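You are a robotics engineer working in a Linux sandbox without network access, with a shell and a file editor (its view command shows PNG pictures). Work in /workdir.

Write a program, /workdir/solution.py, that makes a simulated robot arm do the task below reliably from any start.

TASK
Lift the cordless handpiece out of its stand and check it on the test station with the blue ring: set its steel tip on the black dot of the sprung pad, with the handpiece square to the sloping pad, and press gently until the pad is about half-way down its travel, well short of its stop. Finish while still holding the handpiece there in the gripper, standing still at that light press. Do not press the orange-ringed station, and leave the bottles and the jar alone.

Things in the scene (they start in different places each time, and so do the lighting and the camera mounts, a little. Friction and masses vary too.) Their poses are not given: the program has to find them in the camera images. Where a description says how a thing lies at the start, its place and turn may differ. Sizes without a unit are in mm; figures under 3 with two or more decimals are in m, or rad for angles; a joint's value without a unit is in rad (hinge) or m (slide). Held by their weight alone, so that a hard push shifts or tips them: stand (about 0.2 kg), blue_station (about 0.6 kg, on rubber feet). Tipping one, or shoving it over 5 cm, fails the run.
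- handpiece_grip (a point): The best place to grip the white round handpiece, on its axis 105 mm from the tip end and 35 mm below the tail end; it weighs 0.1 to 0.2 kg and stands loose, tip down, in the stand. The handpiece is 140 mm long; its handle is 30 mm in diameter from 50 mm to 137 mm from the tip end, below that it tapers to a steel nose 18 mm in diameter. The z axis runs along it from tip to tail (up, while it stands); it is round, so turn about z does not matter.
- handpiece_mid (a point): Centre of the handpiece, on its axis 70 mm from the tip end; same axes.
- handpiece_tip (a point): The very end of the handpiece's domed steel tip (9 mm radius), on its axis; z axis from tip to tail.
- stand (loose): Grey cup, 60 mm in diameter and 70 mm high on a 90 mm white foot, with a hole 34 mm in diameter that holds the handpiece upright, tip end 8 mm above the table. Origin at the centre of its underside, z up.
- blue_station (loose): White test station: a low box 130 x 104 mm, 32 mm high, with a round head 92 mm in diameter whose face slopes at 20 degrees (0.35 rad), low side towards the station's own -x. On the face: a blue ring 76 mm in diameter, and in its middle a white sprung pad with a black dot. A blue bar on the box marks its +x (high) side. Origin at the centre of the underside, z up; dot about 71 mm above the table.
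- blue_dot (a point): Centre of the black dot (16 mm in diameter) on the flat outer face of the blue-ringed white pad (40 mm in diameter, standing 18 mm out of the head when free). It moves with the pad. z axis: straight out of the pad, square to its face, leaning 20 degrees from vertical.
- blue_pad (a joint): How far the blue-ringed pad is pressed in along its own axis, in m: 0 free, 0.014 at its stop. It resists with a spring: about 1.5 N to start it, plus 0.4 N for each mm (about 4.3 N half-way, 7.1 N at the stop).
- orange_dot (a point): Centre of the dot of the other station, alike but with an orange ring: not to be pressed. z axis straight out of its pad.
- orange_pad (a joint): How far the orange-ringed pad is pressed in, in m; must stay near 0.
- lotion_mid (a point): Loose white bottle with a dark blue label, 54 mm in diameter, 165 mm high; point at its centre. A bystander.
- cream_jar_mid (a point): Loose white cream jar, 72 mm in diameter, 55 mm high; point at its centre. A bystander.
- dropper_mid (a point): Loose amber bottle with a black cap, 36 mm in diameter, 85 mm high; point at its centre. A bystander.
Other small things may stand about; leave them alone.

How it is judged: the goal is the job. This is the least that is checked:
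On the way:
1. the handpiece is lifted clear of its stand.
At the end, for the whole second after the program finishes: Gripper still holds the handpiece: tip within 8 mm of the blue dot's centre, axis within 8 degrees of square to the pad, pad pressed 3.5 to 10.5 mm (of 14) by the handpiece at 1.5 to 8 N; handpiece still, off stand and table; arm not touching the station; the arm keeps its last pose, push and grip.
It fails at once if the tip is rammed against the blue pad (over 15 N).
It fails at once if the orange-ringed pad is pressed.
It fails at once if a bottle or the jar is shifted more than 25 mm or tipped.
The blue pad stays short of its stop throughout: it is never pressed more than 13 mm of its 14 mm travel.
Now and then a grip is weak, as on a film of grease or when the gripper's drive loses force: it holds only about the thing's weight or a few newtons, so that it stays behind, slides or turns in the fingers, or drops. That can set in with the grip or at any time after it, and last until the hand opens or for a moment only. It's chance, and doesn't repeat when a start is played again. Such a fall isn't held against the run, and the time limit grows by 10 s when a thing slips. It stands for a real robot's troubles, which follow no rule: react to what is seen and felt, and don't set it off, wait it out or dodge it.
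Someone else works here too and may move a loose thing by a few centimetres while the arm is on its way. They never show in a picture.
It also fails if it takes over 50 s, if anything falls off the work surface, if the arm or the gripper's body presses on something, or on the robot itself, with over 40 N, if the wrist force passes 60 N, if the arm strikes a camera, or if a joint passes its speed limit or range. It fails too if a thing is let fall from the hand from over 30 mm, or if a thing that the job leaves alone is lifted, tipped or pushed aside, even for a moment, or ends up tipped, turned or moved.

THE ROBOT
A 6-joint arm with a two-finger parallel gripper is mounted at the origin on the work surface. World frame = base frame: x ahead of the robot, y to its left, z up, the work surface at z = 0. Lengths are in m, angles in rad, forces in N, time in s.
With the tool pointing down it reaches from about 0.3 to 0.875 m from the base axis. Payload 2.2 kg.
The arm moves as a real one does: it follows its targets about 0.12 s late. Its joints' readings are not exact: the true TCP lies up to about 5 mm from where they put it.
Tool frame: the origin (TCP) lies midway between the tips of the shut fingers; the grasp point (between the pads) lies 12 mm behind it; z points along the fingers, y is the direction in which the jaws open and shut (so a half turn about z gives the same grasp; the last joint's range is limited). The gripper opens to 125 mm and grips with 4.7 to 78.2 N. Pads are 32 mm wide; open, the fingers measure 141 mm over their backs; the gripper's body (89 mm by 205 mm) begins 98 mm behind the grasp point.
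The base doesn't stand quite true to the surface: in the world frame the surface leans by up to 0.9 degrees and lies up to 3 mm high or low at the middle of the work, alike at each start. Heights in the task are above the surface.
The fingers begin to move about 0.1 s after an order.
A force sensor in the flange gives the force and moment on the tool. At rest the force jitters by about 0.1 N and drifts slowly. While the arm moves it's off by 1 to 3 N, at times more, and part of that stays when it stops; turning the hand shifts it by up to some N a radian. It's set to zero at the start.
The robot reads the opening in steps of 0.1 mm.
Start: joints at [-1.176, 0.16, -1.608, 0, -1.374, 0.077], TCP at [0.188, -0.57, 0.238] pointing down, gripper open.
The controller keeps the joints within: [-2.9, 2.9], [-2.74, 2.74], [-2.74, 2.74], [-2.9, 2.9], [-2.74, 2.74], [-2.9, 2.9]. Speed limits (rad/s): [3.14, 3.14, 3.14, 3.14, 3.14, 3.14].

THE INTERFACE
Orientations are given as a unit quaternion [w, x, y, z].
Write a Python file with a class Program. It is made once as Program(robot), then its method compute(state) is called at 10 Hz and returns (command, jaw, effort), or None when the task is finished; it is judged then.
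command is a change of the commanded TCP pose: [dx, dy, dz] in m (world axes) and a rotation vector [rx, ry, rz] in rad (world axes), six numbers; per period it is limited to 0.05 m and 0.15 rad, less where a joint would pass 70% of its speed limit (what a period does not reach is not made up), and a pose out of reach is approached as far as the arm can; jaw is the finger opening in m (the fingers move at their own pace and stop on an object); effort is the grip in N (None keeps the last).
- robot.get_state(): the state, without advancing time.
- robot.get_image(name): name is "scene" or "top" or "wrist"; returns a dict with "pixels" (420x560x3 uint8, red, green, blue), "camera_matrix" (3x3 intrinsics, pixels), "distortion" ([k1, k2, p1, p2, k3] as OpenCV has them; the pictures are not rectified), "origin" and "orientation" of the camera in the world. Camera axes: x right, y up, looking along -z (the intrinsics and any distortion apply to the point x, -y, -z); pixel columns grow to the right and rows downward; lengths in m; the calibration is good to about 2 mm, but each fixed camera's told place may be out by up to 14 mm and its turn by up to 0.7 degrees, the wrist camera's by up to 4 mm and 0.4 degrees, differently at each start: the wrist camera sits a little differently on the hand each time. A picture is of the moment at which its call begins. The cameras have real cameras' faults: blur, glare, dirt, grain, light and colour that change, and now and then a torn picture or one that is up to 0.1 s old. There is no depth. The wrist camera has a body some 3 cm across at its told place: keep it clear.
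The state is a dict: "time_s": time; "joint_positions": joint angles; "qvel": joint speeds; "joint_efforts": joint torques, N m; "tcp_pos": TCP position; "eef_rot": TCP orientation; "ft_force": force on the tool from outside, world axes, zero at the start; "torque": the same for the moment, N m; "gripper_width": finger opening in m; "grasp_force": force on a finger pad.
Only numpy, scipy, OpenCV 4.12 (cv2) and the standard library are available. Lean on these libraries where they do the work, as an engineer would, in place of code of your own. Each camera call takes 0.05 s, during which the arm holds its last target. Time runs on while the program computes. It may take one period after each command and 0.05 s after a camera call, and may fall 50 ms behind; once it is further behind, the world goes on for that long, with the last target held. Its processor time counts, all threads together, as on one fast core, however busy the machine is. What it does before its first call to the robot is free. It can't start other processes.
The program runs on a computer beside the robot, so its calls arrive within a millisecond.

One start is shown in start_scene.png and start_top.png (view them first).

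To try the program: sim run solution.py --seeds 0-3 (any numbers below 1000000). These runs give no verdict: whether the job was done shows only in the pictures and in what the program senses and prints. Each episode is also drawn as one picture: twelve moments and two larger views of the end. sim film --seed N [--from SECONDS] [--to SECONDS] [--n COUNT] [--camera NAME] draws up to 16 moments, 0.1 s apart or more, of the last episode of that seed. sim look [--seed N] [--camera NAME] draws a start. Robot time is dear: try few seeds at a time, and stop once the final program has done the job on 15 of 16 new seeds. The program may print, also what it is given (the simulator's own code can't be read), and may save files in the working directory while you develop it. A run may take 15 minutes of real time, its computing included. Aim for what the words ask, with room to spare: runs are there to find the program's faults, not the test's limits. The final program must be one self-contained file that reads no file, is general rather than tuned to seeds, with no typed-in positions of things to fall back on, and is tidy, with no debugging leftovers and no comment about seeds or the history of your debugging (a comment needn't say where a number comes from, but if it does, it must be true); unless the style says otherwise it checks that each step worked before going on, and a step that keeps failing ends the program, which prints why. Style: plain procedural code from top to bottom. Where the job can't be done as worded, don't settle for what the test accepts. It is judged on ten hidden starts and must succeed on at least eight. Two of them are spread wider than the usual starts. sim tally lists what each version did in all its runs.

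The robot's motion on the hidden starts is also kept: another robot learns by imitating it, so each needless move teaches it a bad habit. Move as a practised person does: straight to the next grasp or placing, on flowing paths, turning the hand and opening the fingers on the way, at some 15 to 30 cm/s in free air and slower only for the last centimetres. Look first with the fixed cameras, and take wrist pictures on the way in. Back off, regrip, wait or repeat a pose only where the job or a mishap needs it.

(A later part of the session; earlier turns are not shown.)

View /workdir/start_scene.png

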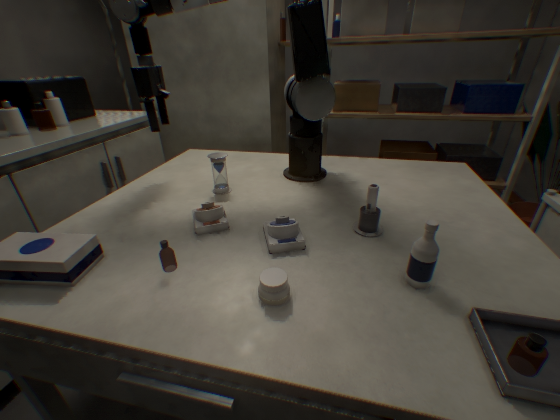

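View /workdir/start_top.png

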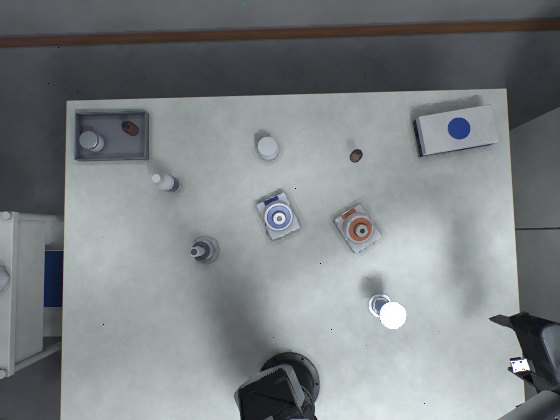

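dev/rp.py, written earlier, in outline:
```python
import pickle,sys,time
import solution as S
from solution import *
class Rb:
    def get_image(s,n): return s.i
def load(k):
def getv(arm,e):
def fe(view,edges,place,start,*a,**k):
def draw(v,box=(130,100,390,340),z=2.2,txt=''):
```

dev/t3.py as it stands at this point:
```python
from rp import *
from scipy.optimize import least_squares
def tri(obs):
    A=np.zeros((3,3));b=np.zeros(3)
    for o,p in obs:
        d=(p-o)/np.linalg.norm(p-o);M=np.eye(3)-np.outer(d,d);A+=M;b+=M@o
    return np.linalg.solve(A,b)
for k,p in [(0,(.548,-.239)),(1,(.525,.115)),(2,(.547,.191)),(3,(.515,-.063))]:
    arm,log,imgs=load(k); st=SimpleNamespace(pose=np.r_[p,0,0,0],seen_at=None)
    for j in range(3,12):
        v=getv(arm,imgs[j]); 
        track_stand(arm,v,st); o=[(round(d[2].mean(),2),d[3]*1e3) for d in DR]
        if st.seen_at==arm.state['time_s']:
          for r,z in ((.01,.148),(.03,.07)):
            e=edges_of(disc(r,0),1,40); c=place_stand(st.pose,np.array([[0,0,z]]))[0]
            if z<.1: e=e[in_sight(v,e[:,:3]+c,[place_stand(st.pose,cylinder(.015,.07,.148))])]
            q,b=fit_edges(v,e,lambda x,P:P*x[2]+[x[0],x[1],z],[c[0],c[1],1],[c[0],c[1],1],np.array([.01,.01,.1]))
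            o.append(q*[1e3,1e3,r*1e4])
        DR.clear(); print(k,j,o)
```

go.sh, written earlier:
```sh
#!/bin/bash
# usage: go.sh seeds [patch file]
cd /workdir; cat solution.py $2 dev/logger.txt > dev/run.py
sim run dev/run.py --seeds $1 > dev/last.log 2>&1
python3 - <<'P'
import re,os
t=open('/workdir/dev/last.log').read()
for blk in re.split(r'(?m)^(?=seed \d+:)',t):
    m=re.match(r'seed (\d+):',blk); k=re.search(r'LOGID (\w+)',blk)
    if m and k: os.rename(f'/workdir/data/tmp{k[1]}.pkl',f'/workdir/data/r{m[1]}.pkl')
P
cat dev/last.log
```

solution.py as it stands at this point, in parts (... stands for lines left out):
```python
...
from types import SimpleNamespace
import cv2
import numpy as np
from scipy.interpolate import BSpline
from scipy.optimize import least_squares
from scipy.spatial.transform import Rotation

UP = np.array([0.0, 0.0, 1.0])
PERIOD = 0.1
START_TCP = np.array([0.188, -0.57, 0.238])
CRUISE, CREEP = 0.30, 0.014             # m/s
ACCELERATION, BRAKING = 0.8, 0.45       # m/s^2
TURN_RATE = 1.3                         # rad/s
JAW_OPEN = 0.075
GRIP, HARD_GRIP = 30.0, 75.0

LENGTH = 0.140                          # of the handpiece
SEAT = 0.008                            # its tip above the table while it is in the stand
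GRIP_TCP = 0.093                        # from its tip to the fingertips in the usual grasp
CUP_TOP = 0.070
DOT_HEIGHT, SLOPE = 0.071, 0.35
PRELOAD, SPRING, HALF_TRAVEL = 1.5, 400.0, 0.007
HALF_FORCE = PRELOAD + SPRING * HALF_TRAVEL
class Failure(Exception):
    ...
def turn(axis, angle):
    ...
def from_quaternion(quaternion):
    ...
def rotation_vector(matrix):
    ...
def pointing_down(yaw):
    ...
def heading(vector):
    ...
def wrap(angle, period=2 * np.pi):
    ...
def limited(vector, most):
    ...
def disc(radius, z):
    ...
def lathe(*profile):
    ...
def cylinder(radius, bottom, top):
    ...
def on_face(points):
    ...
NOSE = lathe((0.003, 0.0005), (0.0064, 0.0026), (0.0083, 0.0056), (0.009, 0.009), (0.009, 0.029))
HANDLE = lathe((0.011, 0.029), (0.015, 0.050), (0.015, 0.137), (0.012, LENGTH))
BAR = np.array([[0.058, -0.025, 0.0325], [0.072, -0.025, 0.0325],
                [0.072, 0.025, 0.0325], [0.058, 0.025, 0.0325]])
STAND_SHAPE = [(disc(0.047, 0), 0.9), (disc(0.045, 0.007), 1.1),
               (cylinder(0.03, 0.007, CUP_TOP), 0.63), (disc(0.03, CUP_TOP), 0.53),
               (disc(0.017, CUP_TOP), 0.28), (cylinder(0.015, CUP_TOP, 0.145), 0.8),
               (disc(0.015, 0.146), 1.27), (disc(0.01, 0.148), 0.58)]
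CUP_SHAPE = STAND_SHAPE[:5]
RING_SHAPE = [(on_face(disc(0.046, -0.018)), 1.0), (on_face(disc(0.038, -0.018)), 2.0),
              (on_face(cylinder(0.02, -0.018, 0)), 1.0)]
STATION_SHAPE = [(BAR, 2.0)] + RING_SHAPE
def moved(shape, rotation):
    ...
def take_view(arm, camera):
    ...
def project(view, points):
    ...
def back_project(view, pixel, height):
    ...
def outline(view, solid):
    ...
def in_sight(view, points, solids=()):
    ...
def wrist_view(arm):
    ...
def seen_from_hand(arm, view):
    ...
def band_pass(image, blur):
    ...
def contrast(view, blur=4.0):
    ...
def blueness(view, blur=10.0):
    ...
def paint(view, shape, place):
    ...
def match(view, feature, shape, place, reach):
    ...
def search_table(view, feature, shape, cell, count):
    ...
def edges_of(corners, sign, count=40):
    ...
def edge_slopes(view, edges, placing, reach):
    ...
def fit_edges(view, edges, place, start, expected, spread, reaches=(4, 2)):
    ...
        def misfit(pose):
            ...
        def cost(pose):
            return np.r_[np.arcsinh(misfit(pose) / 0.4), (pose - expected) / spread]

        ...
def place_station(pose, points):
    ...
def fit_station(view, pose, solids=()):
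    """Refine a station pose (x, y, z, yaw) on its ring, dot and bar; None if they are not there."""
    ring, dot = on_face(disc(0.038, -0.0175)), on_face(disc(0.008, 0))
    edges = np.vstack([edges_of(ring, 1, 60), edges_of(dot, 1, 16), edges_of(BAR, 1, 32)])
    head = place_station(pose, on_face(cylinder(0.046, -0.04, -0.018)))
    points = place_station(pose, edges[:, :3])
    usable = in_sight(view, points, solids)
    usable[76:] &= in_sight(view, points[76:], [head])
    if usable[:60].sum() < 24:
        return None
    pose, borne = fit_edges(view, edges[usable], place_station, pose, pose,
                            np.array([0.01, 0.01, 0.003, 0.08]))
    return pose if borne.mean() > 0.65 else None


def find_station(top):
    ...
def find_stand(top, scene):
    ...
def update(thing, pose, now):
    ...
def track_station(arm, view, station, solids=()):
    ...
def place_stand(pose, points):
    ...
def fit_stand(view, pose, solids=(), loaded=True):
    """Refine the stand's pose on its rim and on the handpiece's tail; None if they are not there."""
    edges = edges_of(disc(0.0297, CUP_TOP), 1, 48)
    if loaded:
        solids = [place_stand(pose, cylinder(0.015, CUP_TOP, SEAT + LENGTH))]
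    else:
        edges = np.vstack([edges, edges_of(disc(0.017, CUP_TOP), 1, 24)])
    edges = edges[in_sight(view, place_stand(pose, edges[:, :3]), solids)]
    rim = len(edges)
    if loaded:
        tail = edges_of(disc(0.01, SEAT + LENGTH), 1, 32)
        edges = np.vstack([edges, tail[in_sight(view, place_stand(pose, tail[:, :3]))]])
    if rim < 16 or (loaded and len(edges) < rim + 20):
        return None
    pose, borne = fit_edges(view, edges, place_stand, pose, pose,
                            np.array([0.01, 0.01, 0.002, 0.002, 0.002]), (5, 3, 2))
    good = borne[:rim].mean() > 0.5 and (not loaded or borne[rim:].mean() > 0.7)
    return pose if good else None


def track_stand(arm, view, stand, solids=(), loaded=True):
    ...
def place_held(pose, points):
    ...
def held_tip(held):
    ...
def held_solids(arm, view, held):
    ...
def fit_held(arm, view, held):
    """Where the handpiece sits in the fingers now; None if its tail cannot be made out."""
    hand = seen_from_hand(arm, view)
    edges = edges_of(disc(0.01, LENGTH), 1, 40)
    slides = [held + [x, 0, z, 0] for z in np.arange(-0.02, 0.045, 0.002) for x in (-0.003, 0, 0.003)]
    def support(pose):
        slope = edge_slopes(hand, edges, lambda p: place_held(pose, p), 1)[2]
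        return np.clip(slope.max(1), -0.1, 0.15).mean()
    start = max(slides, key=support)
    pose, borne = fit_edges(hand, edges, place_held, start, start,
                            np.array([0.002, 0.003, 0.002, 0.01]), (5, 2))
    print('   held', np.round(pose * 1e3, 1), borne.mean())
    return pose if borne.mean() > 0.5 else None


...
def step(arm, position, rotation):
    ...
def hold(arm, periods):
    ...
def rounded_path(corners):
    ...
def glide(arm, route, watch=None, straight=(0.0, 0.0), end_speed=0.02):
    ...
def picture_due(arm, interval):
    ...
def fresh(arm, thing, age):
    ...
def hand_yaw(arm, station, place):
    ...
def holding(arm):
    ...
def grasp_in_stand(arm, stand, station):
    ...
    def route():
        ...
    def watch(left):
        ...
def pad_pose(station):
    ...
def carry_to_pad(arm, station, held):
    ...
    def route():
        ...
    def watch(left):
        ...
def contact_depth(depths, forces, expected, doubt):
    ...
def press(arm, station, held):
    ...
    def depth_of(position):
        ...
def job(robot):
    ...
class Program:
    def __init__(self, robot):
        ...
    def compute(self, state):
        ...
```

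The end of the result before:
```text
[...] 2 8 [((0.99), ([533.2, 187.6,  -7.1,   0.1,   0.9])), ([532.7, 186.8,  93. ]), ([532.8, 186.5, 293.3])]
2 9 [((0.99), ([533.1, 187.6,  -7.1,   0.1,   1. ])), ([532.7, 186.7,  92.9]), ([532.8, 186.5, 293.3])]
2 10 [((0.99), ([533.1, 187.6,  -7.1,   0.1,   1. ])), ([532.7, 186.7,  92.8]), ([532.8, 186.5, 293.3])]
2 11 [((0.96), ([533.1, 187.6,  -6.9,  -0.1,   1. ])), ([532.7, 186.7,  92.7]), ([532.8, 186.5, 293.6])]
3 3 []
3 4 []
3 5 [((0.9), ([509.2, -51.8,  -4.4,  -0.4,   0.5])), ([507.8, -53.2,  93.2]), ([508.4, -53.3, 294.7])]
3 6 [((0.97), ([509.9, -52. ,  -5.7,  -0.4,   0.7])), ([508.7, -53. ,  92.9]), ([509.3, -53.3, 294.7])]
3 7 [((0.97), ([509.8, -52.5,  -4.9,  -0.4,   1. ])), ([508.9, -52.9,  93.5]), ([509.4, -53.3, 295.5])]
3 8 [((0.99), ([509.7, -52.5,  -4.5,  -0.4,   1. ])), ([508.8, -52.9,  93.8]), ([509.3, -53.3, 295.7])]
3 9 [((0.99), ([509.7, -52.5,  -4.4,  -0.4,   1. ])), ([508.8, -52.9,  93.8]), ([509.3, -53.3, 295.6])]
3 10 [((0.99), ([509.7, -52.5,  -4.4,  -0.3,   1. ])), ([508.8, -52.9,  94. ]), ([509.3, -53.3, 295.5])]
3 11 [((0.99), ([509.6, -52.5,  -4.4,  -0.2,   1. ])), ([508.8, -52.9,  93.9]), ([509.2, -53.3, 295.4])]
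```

```bash
cd /workdir; sed -i 's/disc(0.0297, CUP_TOP)/disc(0.0295, CUP_TOP)/; s/disc(0.01, SEAT + LENGTH)/disc(0.0094, SEAT + LENGTH)/; s/disc(0.01, LENGTH)/disc(0.0094, LENGTH)/; s/disc(0.038, -0.0175)/disc(0.0379, -0.0175)/; s/ACCELERATION, BRAKING = 0.8, 0.45 /ACCELERATION, BRAKING = 0.8, 0.55 /; s/np.arcsinh(misfit(pose) \/ 0.4)/np.arcsinh(misfit(pose) \/ 0.4) \/ 2/' solution.py; dev/go.sh 4-11 | grep -v -e 'None$' -e drawn -e ' press -' | cut -c1-200
```

```text
seed 4: ran (10.16 s, 0.11 s of it while the program computed)
  peaks (forces smoothed over 0.04 s; joint_speed as a share of its limit): {'wrist_N': 5.15, 'joint_speed': 0.35}
  printed:
    [ 5.70082868e-01  1.54214959e-01 -1.38777878e-17  0.00000000e+00
      0.00000000e+00] [ 4.94347931e-01 -8.02988720e-02 -2.70798302e-04 -3.33674752e-01] 0.2583
       stand 2.9583 0.169 [ 5.728e+02  1.505e+02 -3.400e+00 -7.000e-01 -1.000e-01] 2.9583
       stand 3.2083 0.115 [573.7 151.1  -4.5  -0.6  -0. ] 3.2083
       stand 3.4583 0.065 [ 5.742e+02  1.511e+02 -4.900e+00 -6.000e-01  2.000e-01] 3.4583
       stand 3.7083 0.024 [ 5.742e+02  1.510e+02 -4.800e+00 -4.000e-01  4.000e-01] 3.7083
       held0 [  0.2  -0.1 -45.9   0. ]
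       held [ -1.    1.2 -43.1  -5.2] 1.0
       held [  0.4   1.5 -46.4   0.1] 1.0
       held [  0.3   1.5 -46.2   0.4] 1.0
       held [  0.3   1.5 -46.2   0.3] 1.0
       held [  0.2   1.5 -46.1   0.3] 1.0
       station 5.6583 0.169 [ 502.4  -87.9    2.1 -328.5] 5.6583
       held [  0.3   1.5 -46.1   0. ] 1.0
       station 5.9083 0.11 [ 5.023e+02 -8.790e+01 -4.000e-01 -3.236e+02] 5.9083
       held [  0.3   1.5 -46.1   0.1] 1.0
       station 6.1583 0.059 [ 501.9  -87.1   -2.2 -313.7] 6.1583
       held [  0.3   1.5 -46.2   0.1] 1.0
       station 6.4083 0.034 [ 501.3  -86.2   -2.7 -313.1] 6.4083
       held [  0.3   1.5 -46.3  -0.2] 1.0
       station 6.6583 0.008 [ 501.1  -85.7   -3.1 -311.3] 6.6583
       press 1.4 -2.9 1.4 -2.22
       press 2.6 -0.48 1.8 -2.23
       press 4.0 0.15 1.8 -2.23
       press 5.4 0.43 2.0 -2.23
       press 6.8 0.79 2.0 -2.26
       rest 5.9 3.94
       rest 6.2 4.17
       rest 6.2 3.98
       rest 6.3 4.0
       rest 6.3 4.14
       held [  0.4   1.5 -46.4  -0.2] 1.0
    LOGID b1d61b0f
seed 5: ran (10.3 s, 0.15 s of it while the program computed)
  peaks (forces smoothed over 0.04 s; joint_speed as a share of its limit): {'wrist_N': 4.57, 'joint_speed': 0.33}
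  printed:
    [ 4.00787667e-01 -2.29659609e-01 -1.38777878e-17  0.00000000e+00
      0.00000000e+00] [ 5.50367705e-01  3.12406127e-01 -3.62636699e-04 -4.76518723e-01] 0.3
       stand 1.7 0.17 [ 398.1 -236.    -2.5   -0.     0. ] 1.7
       stand 1.95 0.115 [ 3.988e+02 -2.354e+02 -3.500e+00 -0.000e+00  1.000e-01] 1.95
       stand 2.2 0.065 [ 3.992e+02 -2.352e+02 -3.700e+00 -0.000e+00  2.000e-01] 2.2
       stand 2.45 0.024 [ 399.3 -235.1   -3.7    0.     0.4] 2.45
       held0 [ -0.3   0.  -45.9   0. ]
       held [ -1.3   2.3 -44.   -5.3] 1.0
       held [  0.    2.5 -46.8  -1.4] 1.0
       held [  0.1   2.5 -46.9  -1.7] 1.0
       held [ -0.3   2.5 -46.1  -2.4] 1.0
       held [ -0.    2.5 -46.8  -1.4] 1.0
       held [ -0.    2.5 -46.8  -1.3] 1.0
       held [  0.1   2.6 -47.2  -1.7] 1.0
       held [  0.5   2.7 -48.2  -2. ] 1.0
       held [  0.8   2.8 -48.9  -4.2] 1.0
       held [  1.    2.9 -49.5  -3.9] 1.0
       held [  1.    2.9 -49.4  -4.2] 1.0
       station 6.3 0.05 [ 5.440e+02  3.089e+02  4.000e-01 -4.470e+02] 6.3
       held [  1.2   2.9 -49.8  -4.3] 1.0
       station 6.55 0.022 [ 5.442e+02  3.089e+02 -1.000e-01 -4.437e+02] 6.55
       held [  1.1   2.9 -49.6  -4.2] 1.0
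       station 6.8 0.003 [ 5.441e+02  3.089e+02 -2.000e-01 -4.434e+02] 6.8
       press 1.4 -2.26 1.4 -1.82
       press 2.8 -1.66 2.8 -1.8
       press 3.9 -0.17 3.2 -1.82
       press 5.3 0.76 3.0 -1.81
       press 6.7 1.22 3.0 -1.81
       press 8.0 1.5 3.0 -1.82
       rest 5.9 3.47
       rest 6.1 3.69
       rest 6.2 3.79
       rest 6.2 3.7
       rest 6.2 3.94
       held [  1.2   2.9 -49.8  -4.2] 1.0
    LOGID 933bee9e
seed 6: ran (9.7 s, 0.1 s of it while the program computed)
  peaks (forces smoothed over 0.04 s; joint_speed as a share of its limit): {'wrist_N': 5.07, 'joint_speed': 0.31}
  printed:
    [ 5.57187981e-01 -1.34434206e-01 -1.38777878e-17  0.00000000e+00
      0.00000000e+00] [ 0.61855076  0.17459712  0.00081439 -0.16539834] 0.25
       stand 2.25 0.154 [ 5.560e+02 -1.285e+02 -1.100e+00 -3.000e-01  4.000e-01] 2.25
       stand 2.5 0.104 [ 5.565e+02 -1.287e+02 -1.100e+00 -4.000e-01  4.000e-01] 2.5
       stand 2.75 0.054 [ 5.566e+02 -1.291e+02 -2.000e-01 -3.000e-01  4.000e-01] 2.75
       stand 3.0 0.018 [ 5.565e+02 -1.293e+02  4.000e-01 -2.000e-01  6.000e-01] 3.0
       held0 [  0.2   0.  -46.1   0. ]
       held [ -3.3   1.3 -46.   -0.3] 0.325
       held [ -0.1   0.7 -52.6  -0.9] 0.35
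       held [ -2.6   1.2 -47.6  -2.4] 0.4
       held [  0.2   0.8 -53.1  -1. ] 0.325
       held [  4.2   0.3 -58.4  -0.3] 0.35
       held [  3.6   0.2 -56.9  -0.3] 0.275
       held [ -3.5   0.3 -46.6   3.2] 0.4
       held [ -2.3   0.6 -48.2  -0.6] 0.4
       station 5.8 0.055 [ 617.8  178.7    2.5 -143.6] 5.8
       held [ -2.8   0.3 -47.8   1.3] 0.45
       station 6.05 0.024 [ 618.   178.7    2.4 -149.2] 6.05
       held [  0.2   0.7 -53.6   0.4] 0.5
       station 6.3 0.004 [ 617.9  178.6    2.3 -154.3] 6.3
       press 1.4 -0.48 1.2 -1.07
       press 2.7 0.37 2.2 -1.03
       press 3.9 0.65 2.2 -1.08
       press 5.3 1.33 2.2 -1.1
       press 6.8 1.85 2.2 -1.13
       rest 5.8 3.42
       rest 6.2 4.04
       rest 6.2 3.92
       rest 6.2 4.02
       rest 6.2 3.76
       held [ -2.6   0.3 -47.8   1.2] 0.5
    LOGID bbb56dce
seed 7: ran (9.26 s, 0.16 s of it while the program computed)
  peaks (forces smoothed over 0.04 s; joint_speed as a share of its limit): {'wrist_N': 4.94, 'joint_speed': 0.25}
  printed:
    [ 4.93989157e-01 -2.57572528e-01 -1.38777878e-17  0.00000000e+00
      0.00000000e+00] [ 0.50882862  0.01931052 -0.00063393  0.32184679] 0.3083
       stand 2.0583 0.124 [ 4.900e+02 -2.522e+02 -1.800e+00 -2.000e-01  1.000e-01] 2.0583
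       stand 2.3083 0.077 [ 4.903e+02 -2.524e+02 -1.900e+00 -1.000e-01  1.000e-01] 2.3083
       stand 2.5583 0.031 [ 4.905e+02 -2.525e+02 -1.700e+00 -1.000e-01  3.000e-01] 2.5583
       held0 [ -0.1  -0.1 -46.    0. ]
       held [  0.4   0.2 -47.   -0.7] 1.0
       held [  0.9   0.3 -48.4   2.7] 1.0
       held [  0.9   0.3 -48.3   2.7] 1.0
       held [  0.9   0.3 -48.4   2.3] 1.0
       held [  0.8   0.3 -48.2   2.8] 1.0
       held [  1.    0.3 -48.4   2.5] 1.0
       held [  0.3   0.2 -47.   -1.1] 1.0
       held [  1.    0.3 -48.6   2. ] 1.0
       station 5.3583 0.05 [5.054e+02 2.190e+01 1.000e-01 3.392e+02] 5.3583
       held [  1.    0.3 -48.5   2. ] 1.0
       station 5.6083 0.021 [5.056e+02 2.180e+01 1.000e-01 3.386e+02] 5.6083
       held [  1.1   0.2 -48.5   2.3] 1.0
       station 5.8583 0.003 [5.057e+02 2.170e+01 2.000e-01 3.358e+02] 5.8583
       press 0.1 -0.05 0.2 -0.06
       press 1.5 -0.23 1.6 -0.08
       press 2.8 1.22 2.4 -0.06
       press 4.1 1.75 2.4 -0.09
       press 5.5 2.56 2.4 -0.09
       press 6.9 3.13 2.4 -0.1
       rest 5.7 3.65
       rest 6.0 3.8
       rest 6.1 3.77
       rest 6.1 3.99
       rest 6.1 3.63
       held [  1.1   0.2 -48.7   1.8] 1.0
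    LOGID 80ce75dc
seed 8: ran (12.11 s, 0.16 s of it while the program computed)
  peaks (forces smoothed over 0.04 s; joint_speed as a share of its limit): {'wrist_N': 4.35, 'joint_speed': 0.34}; upsets: ['blue_station was moved 16 mm at 8.6 s']
  printed:
    [ 5.03112338e-01  2.96566342e-01 -1.38777878e-17  0.00000000e+00
      0.00000000e+00] [ 0.59407948 -0.32095003  0.00195965 -0.12098881] 0.3083
       stand 3.4083 0.151 [ 4.974e+02  3.011e+02 -1.600e+00 -6.000e-01 -4.000e-01] 3.4083
       stand 3.6583 0.101 [ 4.978e+02  3.013e+02 -1.900e+00 -4.000e-01 -2.000e-01] 3.6583
       stand 3.9083 0.052 [ 4.979e+02  3.012e+02 -1.600e+00 -3.000e-01  2.000e-01] 3.9083
       stand 4.1583 0.016 [ 4.979e+02  3.010e+02 -1.100e+00 -2.000e-01  3.000e-01] 4.1583
       held0 [  0.1  -0.3 -46.1   0. ]
       held [ -0.8  -0.3 -44.   -5.2] 0.95
       held [ -0.8  -0.3 -44.   -5.2] 0.95
       held [  0.3   0.  -46.5  -1.4] 0.9
       held [  0.3  -0.  -46.4  -1.5] 0.925
       held [ -0.7  -0.2 -44.2  -5.1] 0.95
       held [ -0.6  -0.2 -44.3  -5. ] 1.0
       held [ -0.7  -0.3 -44.1  -5.3] 0.975
       held [  0.4   0.  -46.6  -1.8] 0.9
       held [  0.3  -0.  -46.3  -2. ] 0.975
       station 7.5083 0.184 [ 591.7 -313.3    1.7 -128.9] 7.5083
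       held [  0.1  -0.  -46.   -3.1] 1.0
       station 7.7583 0.121 [ 591.4 -312.7    0.9 -127.7] 7.7583
       held [  0.3   0.  -46.4  -2.1] 1.0
       station 8.0083 0.066 [ 5.911e+02 -3.118e+02 -2.000e-01 -1.281e+02] 8.0083
       held [  0.3   0.  -46.4  -2.1] 1.0
       station 8.2583 0.037 [ 5.906e+02 -3.109e+02 -5.000e-01 -1.237e+02] 8.2583
       held [  0.4   0.  -46.5  -2.2] 1.0
       station 8.5083 0.01 [ 5.903e+02 -3.104e+02 -2.000e-01 -1.213e+02] 8.5083
       press 0.1 -2.45 0.2 -2.31
       press 1.5 -1.97 1.4 -2.3
       press 2.9 -1.26 2.6 -2.25
       press 4.0 -0.24 2.6 -2.26
       press 5.4 0.01 2.6 -2.28
       press 6.8 0.5 2.6 -2.31
       press 8.2 0.86 2.6 -2.35
       rest 6.1 3.85
       rest 6.2 3.82
       rest 6.2 3.96
       rest 6.2 3.8
       rest 6.2 4.16
       held [  0.4   0.  -46.6  -2.3] 1.0
    LOGID 87958802
seed 9: ran (9.43 s, 0.13 s of it while the program computed)
  peaks (forces smoothed over 0.04 s; joint_speed as a share of its limit): {'wrist_N': 4.0, 'joint_speed': 0.18}; upsets: ['blue_station was moved 22 mm at 5.5 s']
  printed:
    [ 3.79177689e-01 -3.05160389e-01 -1.38777878e-17  0.00000000e+00
      0.00000000e+00] [ 5.08109310e-01 -5.04710221e-02  4.00408923e-04  4.08819115e-01] 0.2833
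       stand 1.4833 0.158 [ 3.623e+02 -3.158e+02 -6.000e-01 -2.000e-01  4.000e-01] 1.4833
       stand 1.7333 0.108 [ 3.628e+02 -3.157e+02 -8.000e-01 -2.000e-01  5.000e-01] 1.7333
       stand 1.9833 0.057 [ 3.630e+02 -3.155e+02 -8.000e-01 -2.000e-01  5.000e-01] 1.9833
       stand 2.2333 0.019 [ 3.631e+02 -3.152e+02 -7.000e-01 -2.000e-01  6.000e-01] 2.2333
       held0 [ -0.4  -0.2 -46.    0. ]
       held [ -2.2   3.1 -41.6  -5.2] 0.825
       held [ -0.1   3.5 -46.8  -2.3] 1.0
       held [ -0.1   3.5 -46.7  -2.1] 1.0
       held [ -0.2   3.5 -46.6  -2.1] 1.0
       held [ -0.2   3.5 -46.5  -1.9] 1.0
       held [ -1.4   3.3 -43.7  -5.9] 0.95
       held [ -1.6   3.3 -43.4  -6. ] 0.9
       station 4.7833 0.075 [487.7 -60.5   0.6 428.2] 4.7833
       held [ -1.7   3.3 -43.1  -5.9] 0.9
       station 5.0333 0.054 [487.9 -60.6   0.6 426.5] 5.0333
       held [ -1.6   3.4 -43.3  -6.1] 0.95
       station 5.2833 0.022 [ 4.880e+02 -6.060e+01  4.000e-01  4.271e+02] 5.2833
       held [ -1.5   3.4 -43.4  -5.9] 0.975
       station 5.5333 0.003 [ 4.693e+02 -7.130e+01  3.000e-01  4.287e+02] 5.5333
       held [ -1.7   3.4 -43.2  -6.1] 0.95
       station 5.7833 0.0 [469.1 -71.3   0.5 427.1] 5.7833
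       held [ -1.5   3.3 -43.5  -5.9] 1.0
       station 6.0333 0.0 [ 4.690e+02 -7.120e+01  2.000e-01  4.271e+02] 6.0333
       press 0.0 -0.2 -0.2 -1.13
       press 1.4 -1.3 1.6 -1.08
       press 2.7 0.87 1.6 -1.07
       press 4.0 0.62 2.0 -1.11
       press 5.4 1.81 2.0 -1.11
       press 6.8 2.26 2.0 -1.11
       rest 6.0 3.89
       rest 6.2 4.27
       rest 6.2 4.14
       rest 6.3 4.17
       rest 6.3 3.95
       held [ -0.1   3.5 -46.7  -2.1] 0.925
    LOGID 05d089f6
seed 10: ran (8.88 s, 0.13 s of it while the program computed)
  peaks (forces smoothed over 0.04 s; joint_speed as a share of its limit): {'wrist_N': 4.05, 'joint_speed': 0.18}
  printed:
    [ 4.34347472e-01 -2.75017137e-01 -1.38777878e-17  0.00000000e+00
      0.00000000e+00] [ 5.90471264e-01 -6.03211910e-02 -4.29431053e-04  3.26270230e-01] 0.2833
       stand 1.6833 0.154 [ 4.347e+02 -2.771e+02 -2.100e+00 -2.000e-01 -2.000e-01] 1.6833
       stand 1.9333 0.104 [ 4.352e+02 -2.770e+02 -3.300e+00 -3.000e-01 -0.000e+00] 1.9333
       stand 2.1833 0.053 [ 4.353e+02 -2.771e+02 -3.700e+00 -3.000e-01  1.000e-01] 2.1833
       stand 2.4333 0.018 [ 4.353e+02 -2.771e+02 -3.800e+00 -4.000e-01  3.000e-01] 2.4333
       held0 [  0.1   0.1 -46.    0. ]
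       held [  1.5  -1.5 -49.7   5.4] 0.975
       held [  1.2  -1.6 -48.9   4. ] 1.0
       held [  1.2  -1.6 -48.8   4.2] 1.0
       held [  1.3  -1.6 -49.    3.9] 1.0
       held [  1.3  -1.6 -49.    3.6] 1.0
       held [  1.4  -1.6 -49.1   3.5] 1.0
       station 4.6333 0.114 [ 5.883e+02 -6.020e+01 -5.000e-01  3.556e+02] 4.6333
       held [  1.4  -1.5 -49.2   3.5] 1.0
       station 4.8833 0.06 [589.1 -60.1  -0.9 356.5] 4.8833
       held [  1.4  -1.5 -49.2   3.7] 1.0
       station 5.1333 0.032 [589.9 -60.2  -1.5 357.2] 5.1333
       held [  1.4  -1.5 -49.3   3.5] 1.0
       station 5.3833 0.007 [590.1 -60.4  -1.3 356.3] 5.3833
       press 0.0 -1.94 -0.2 -2.48
       press 1.4 -1.17 1.0 -2.41
       press 2.6 -0.61 1.0 -2.44
       press 4.0 0.1 1.0 -2.45
       press 5.4 0.4 1.0 -2.48
       press 6.7 0.85 1.0 -2.52
       rest 6.1 3.49
       rest 6.2 3.61
       rest 6.2 3.51
       rest 6.3 3.51
       rest 6.3 3.63
       held [  1.4  -1.5 -49.4   3.3] 1.0
    LOGID 0b77065c
seed 11: ran (1.98 s, 0.43 s of it while the program computed)
  peaks (forces smoothed over 0.04 s; joint_speed as a share of its limit): {'wrist_N': 0.84, 'joint_speed': 0.0}
  printed:
    [ 4.51975532e-01  1.34945354e-01 -1.38777878e-17  0.00000000e+00
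      0.00000000e+00] None 0.5833
    Traceback (most recent call last):
      File "/workdir/dev/run.py", line 656, in compute
        try: o=s.p.compute(st)
               ~~~~~~~~~~~^^^^
      File "/workdir/dev/run.py", line 635, in compute
        order = self.job.send(state if self.started else None)
      File "/workdir/dev/run.py", line 621, in job
        held = yield from grasp_in_stand(arm, stand, station)
               ^^^^^^^^^^^^^^^^^^^^^^^^^^^^^^^^^^^^^^^^^^^^^^
      File "/workdir/dev/run.py", line 511, in grasp_in_stand
        start, rotation = arm.position, pointing_down(hand_yaw(arm, station, stand.pose))
                                                      ~~~~~~~~^^^^^^^^^^^^^^^^^^^^^^^^^^
      File "/workdir/dev/run.py", line 499, in hand_yaw
        yaw = now + wrap(station.pose[3] + np.pi / 2 - now, np.pi)
                         ~~~~~~~~~~~~^^^
    TypeError: 'NoneType' object is not subscriptable
    
    LOGID a910f98a
8 run
```

```bash
cd /workdir; cat > dev/t3.py <<'E'
from rp import *
ims=[]
for k,js in [(6,(-14,-10,-3)),(1,(-14,-10,-3)),(9,(-14,-7,-3)),(8,(-14,-4,-3))]:
    arm,log,imgs=load(k)
    for j in js:
        v=getv(arm,imgs[j]); 
        fit_held(arm,v,np.array([0,0,-.046,0]));DR.clear() if j==-3 else 0; ims.append(draw(v,(180,170,340,335),3.5))
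sheet(ims)
arm,log,imgs=load(11); v=getv(arm,imgs[1]); find_station(v); print([round(d[2].mean(),2) for d in DR]); del DR[1:]
cv2.imwrite('pics/m2.png',draw(v,(340,190,440,290),8))
E
python3 dev/t3.py
```

View /workdir/pics/m.png

View /workdir/pics/m2.png

```text
   held [  0.6   0.6 -11.4  -0.9] 1.0
   held [  0.1   0.8 -52.9  -1. ] 0.3
   held [ -3.1   0.3 -47.    2.3] 0.525
   held [ -1.3   1.3 -18.3  -3.8] 0.6
   held [  3.4  -1.5 -54.1   4.3] 1.0
   held [  2.1  -1.9 -51.1   1. ] 1.0
   held [  3.9  -0.8 -55.5   0.4] 0.25
   held [  3.4  -1.  -53.5   0.8] 0.225
   held [  3.2  -0.7 -53.6   0.8] 0.2
   held [  1.2   0.2 -48.6   3.2] 0.875
   held [  1.2   0.2 -48.4   2.3] 1.0
   held [  1.2   0.2 -48.5   2.1] 1.0
[np.float64(0.39), np.float64(0.41), np.float64(0.37), np.float64(0.39), np.float64(0.38), np.float64(0.39), np.float64(0.33), np.float64(0.29), np.float64(0.31), np.float64(0.37), np.float64(0.32), np.float64(0.26), np.float64(0.33), np.float64(0.37), np.float64(0.36), np.float64(0.31), np.float64(0.25), np.float64(0.34), np.float64(0.26), np.float64(0.36), np.float64(0.28), np.float64(0.25), np.float64(0.26), np.float64(0.32), np.float64(0.6), np.float64(0.62), np.float64(0.6), np.float64(0.42), np.float64(0.55), np.float64(0.44)]
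```

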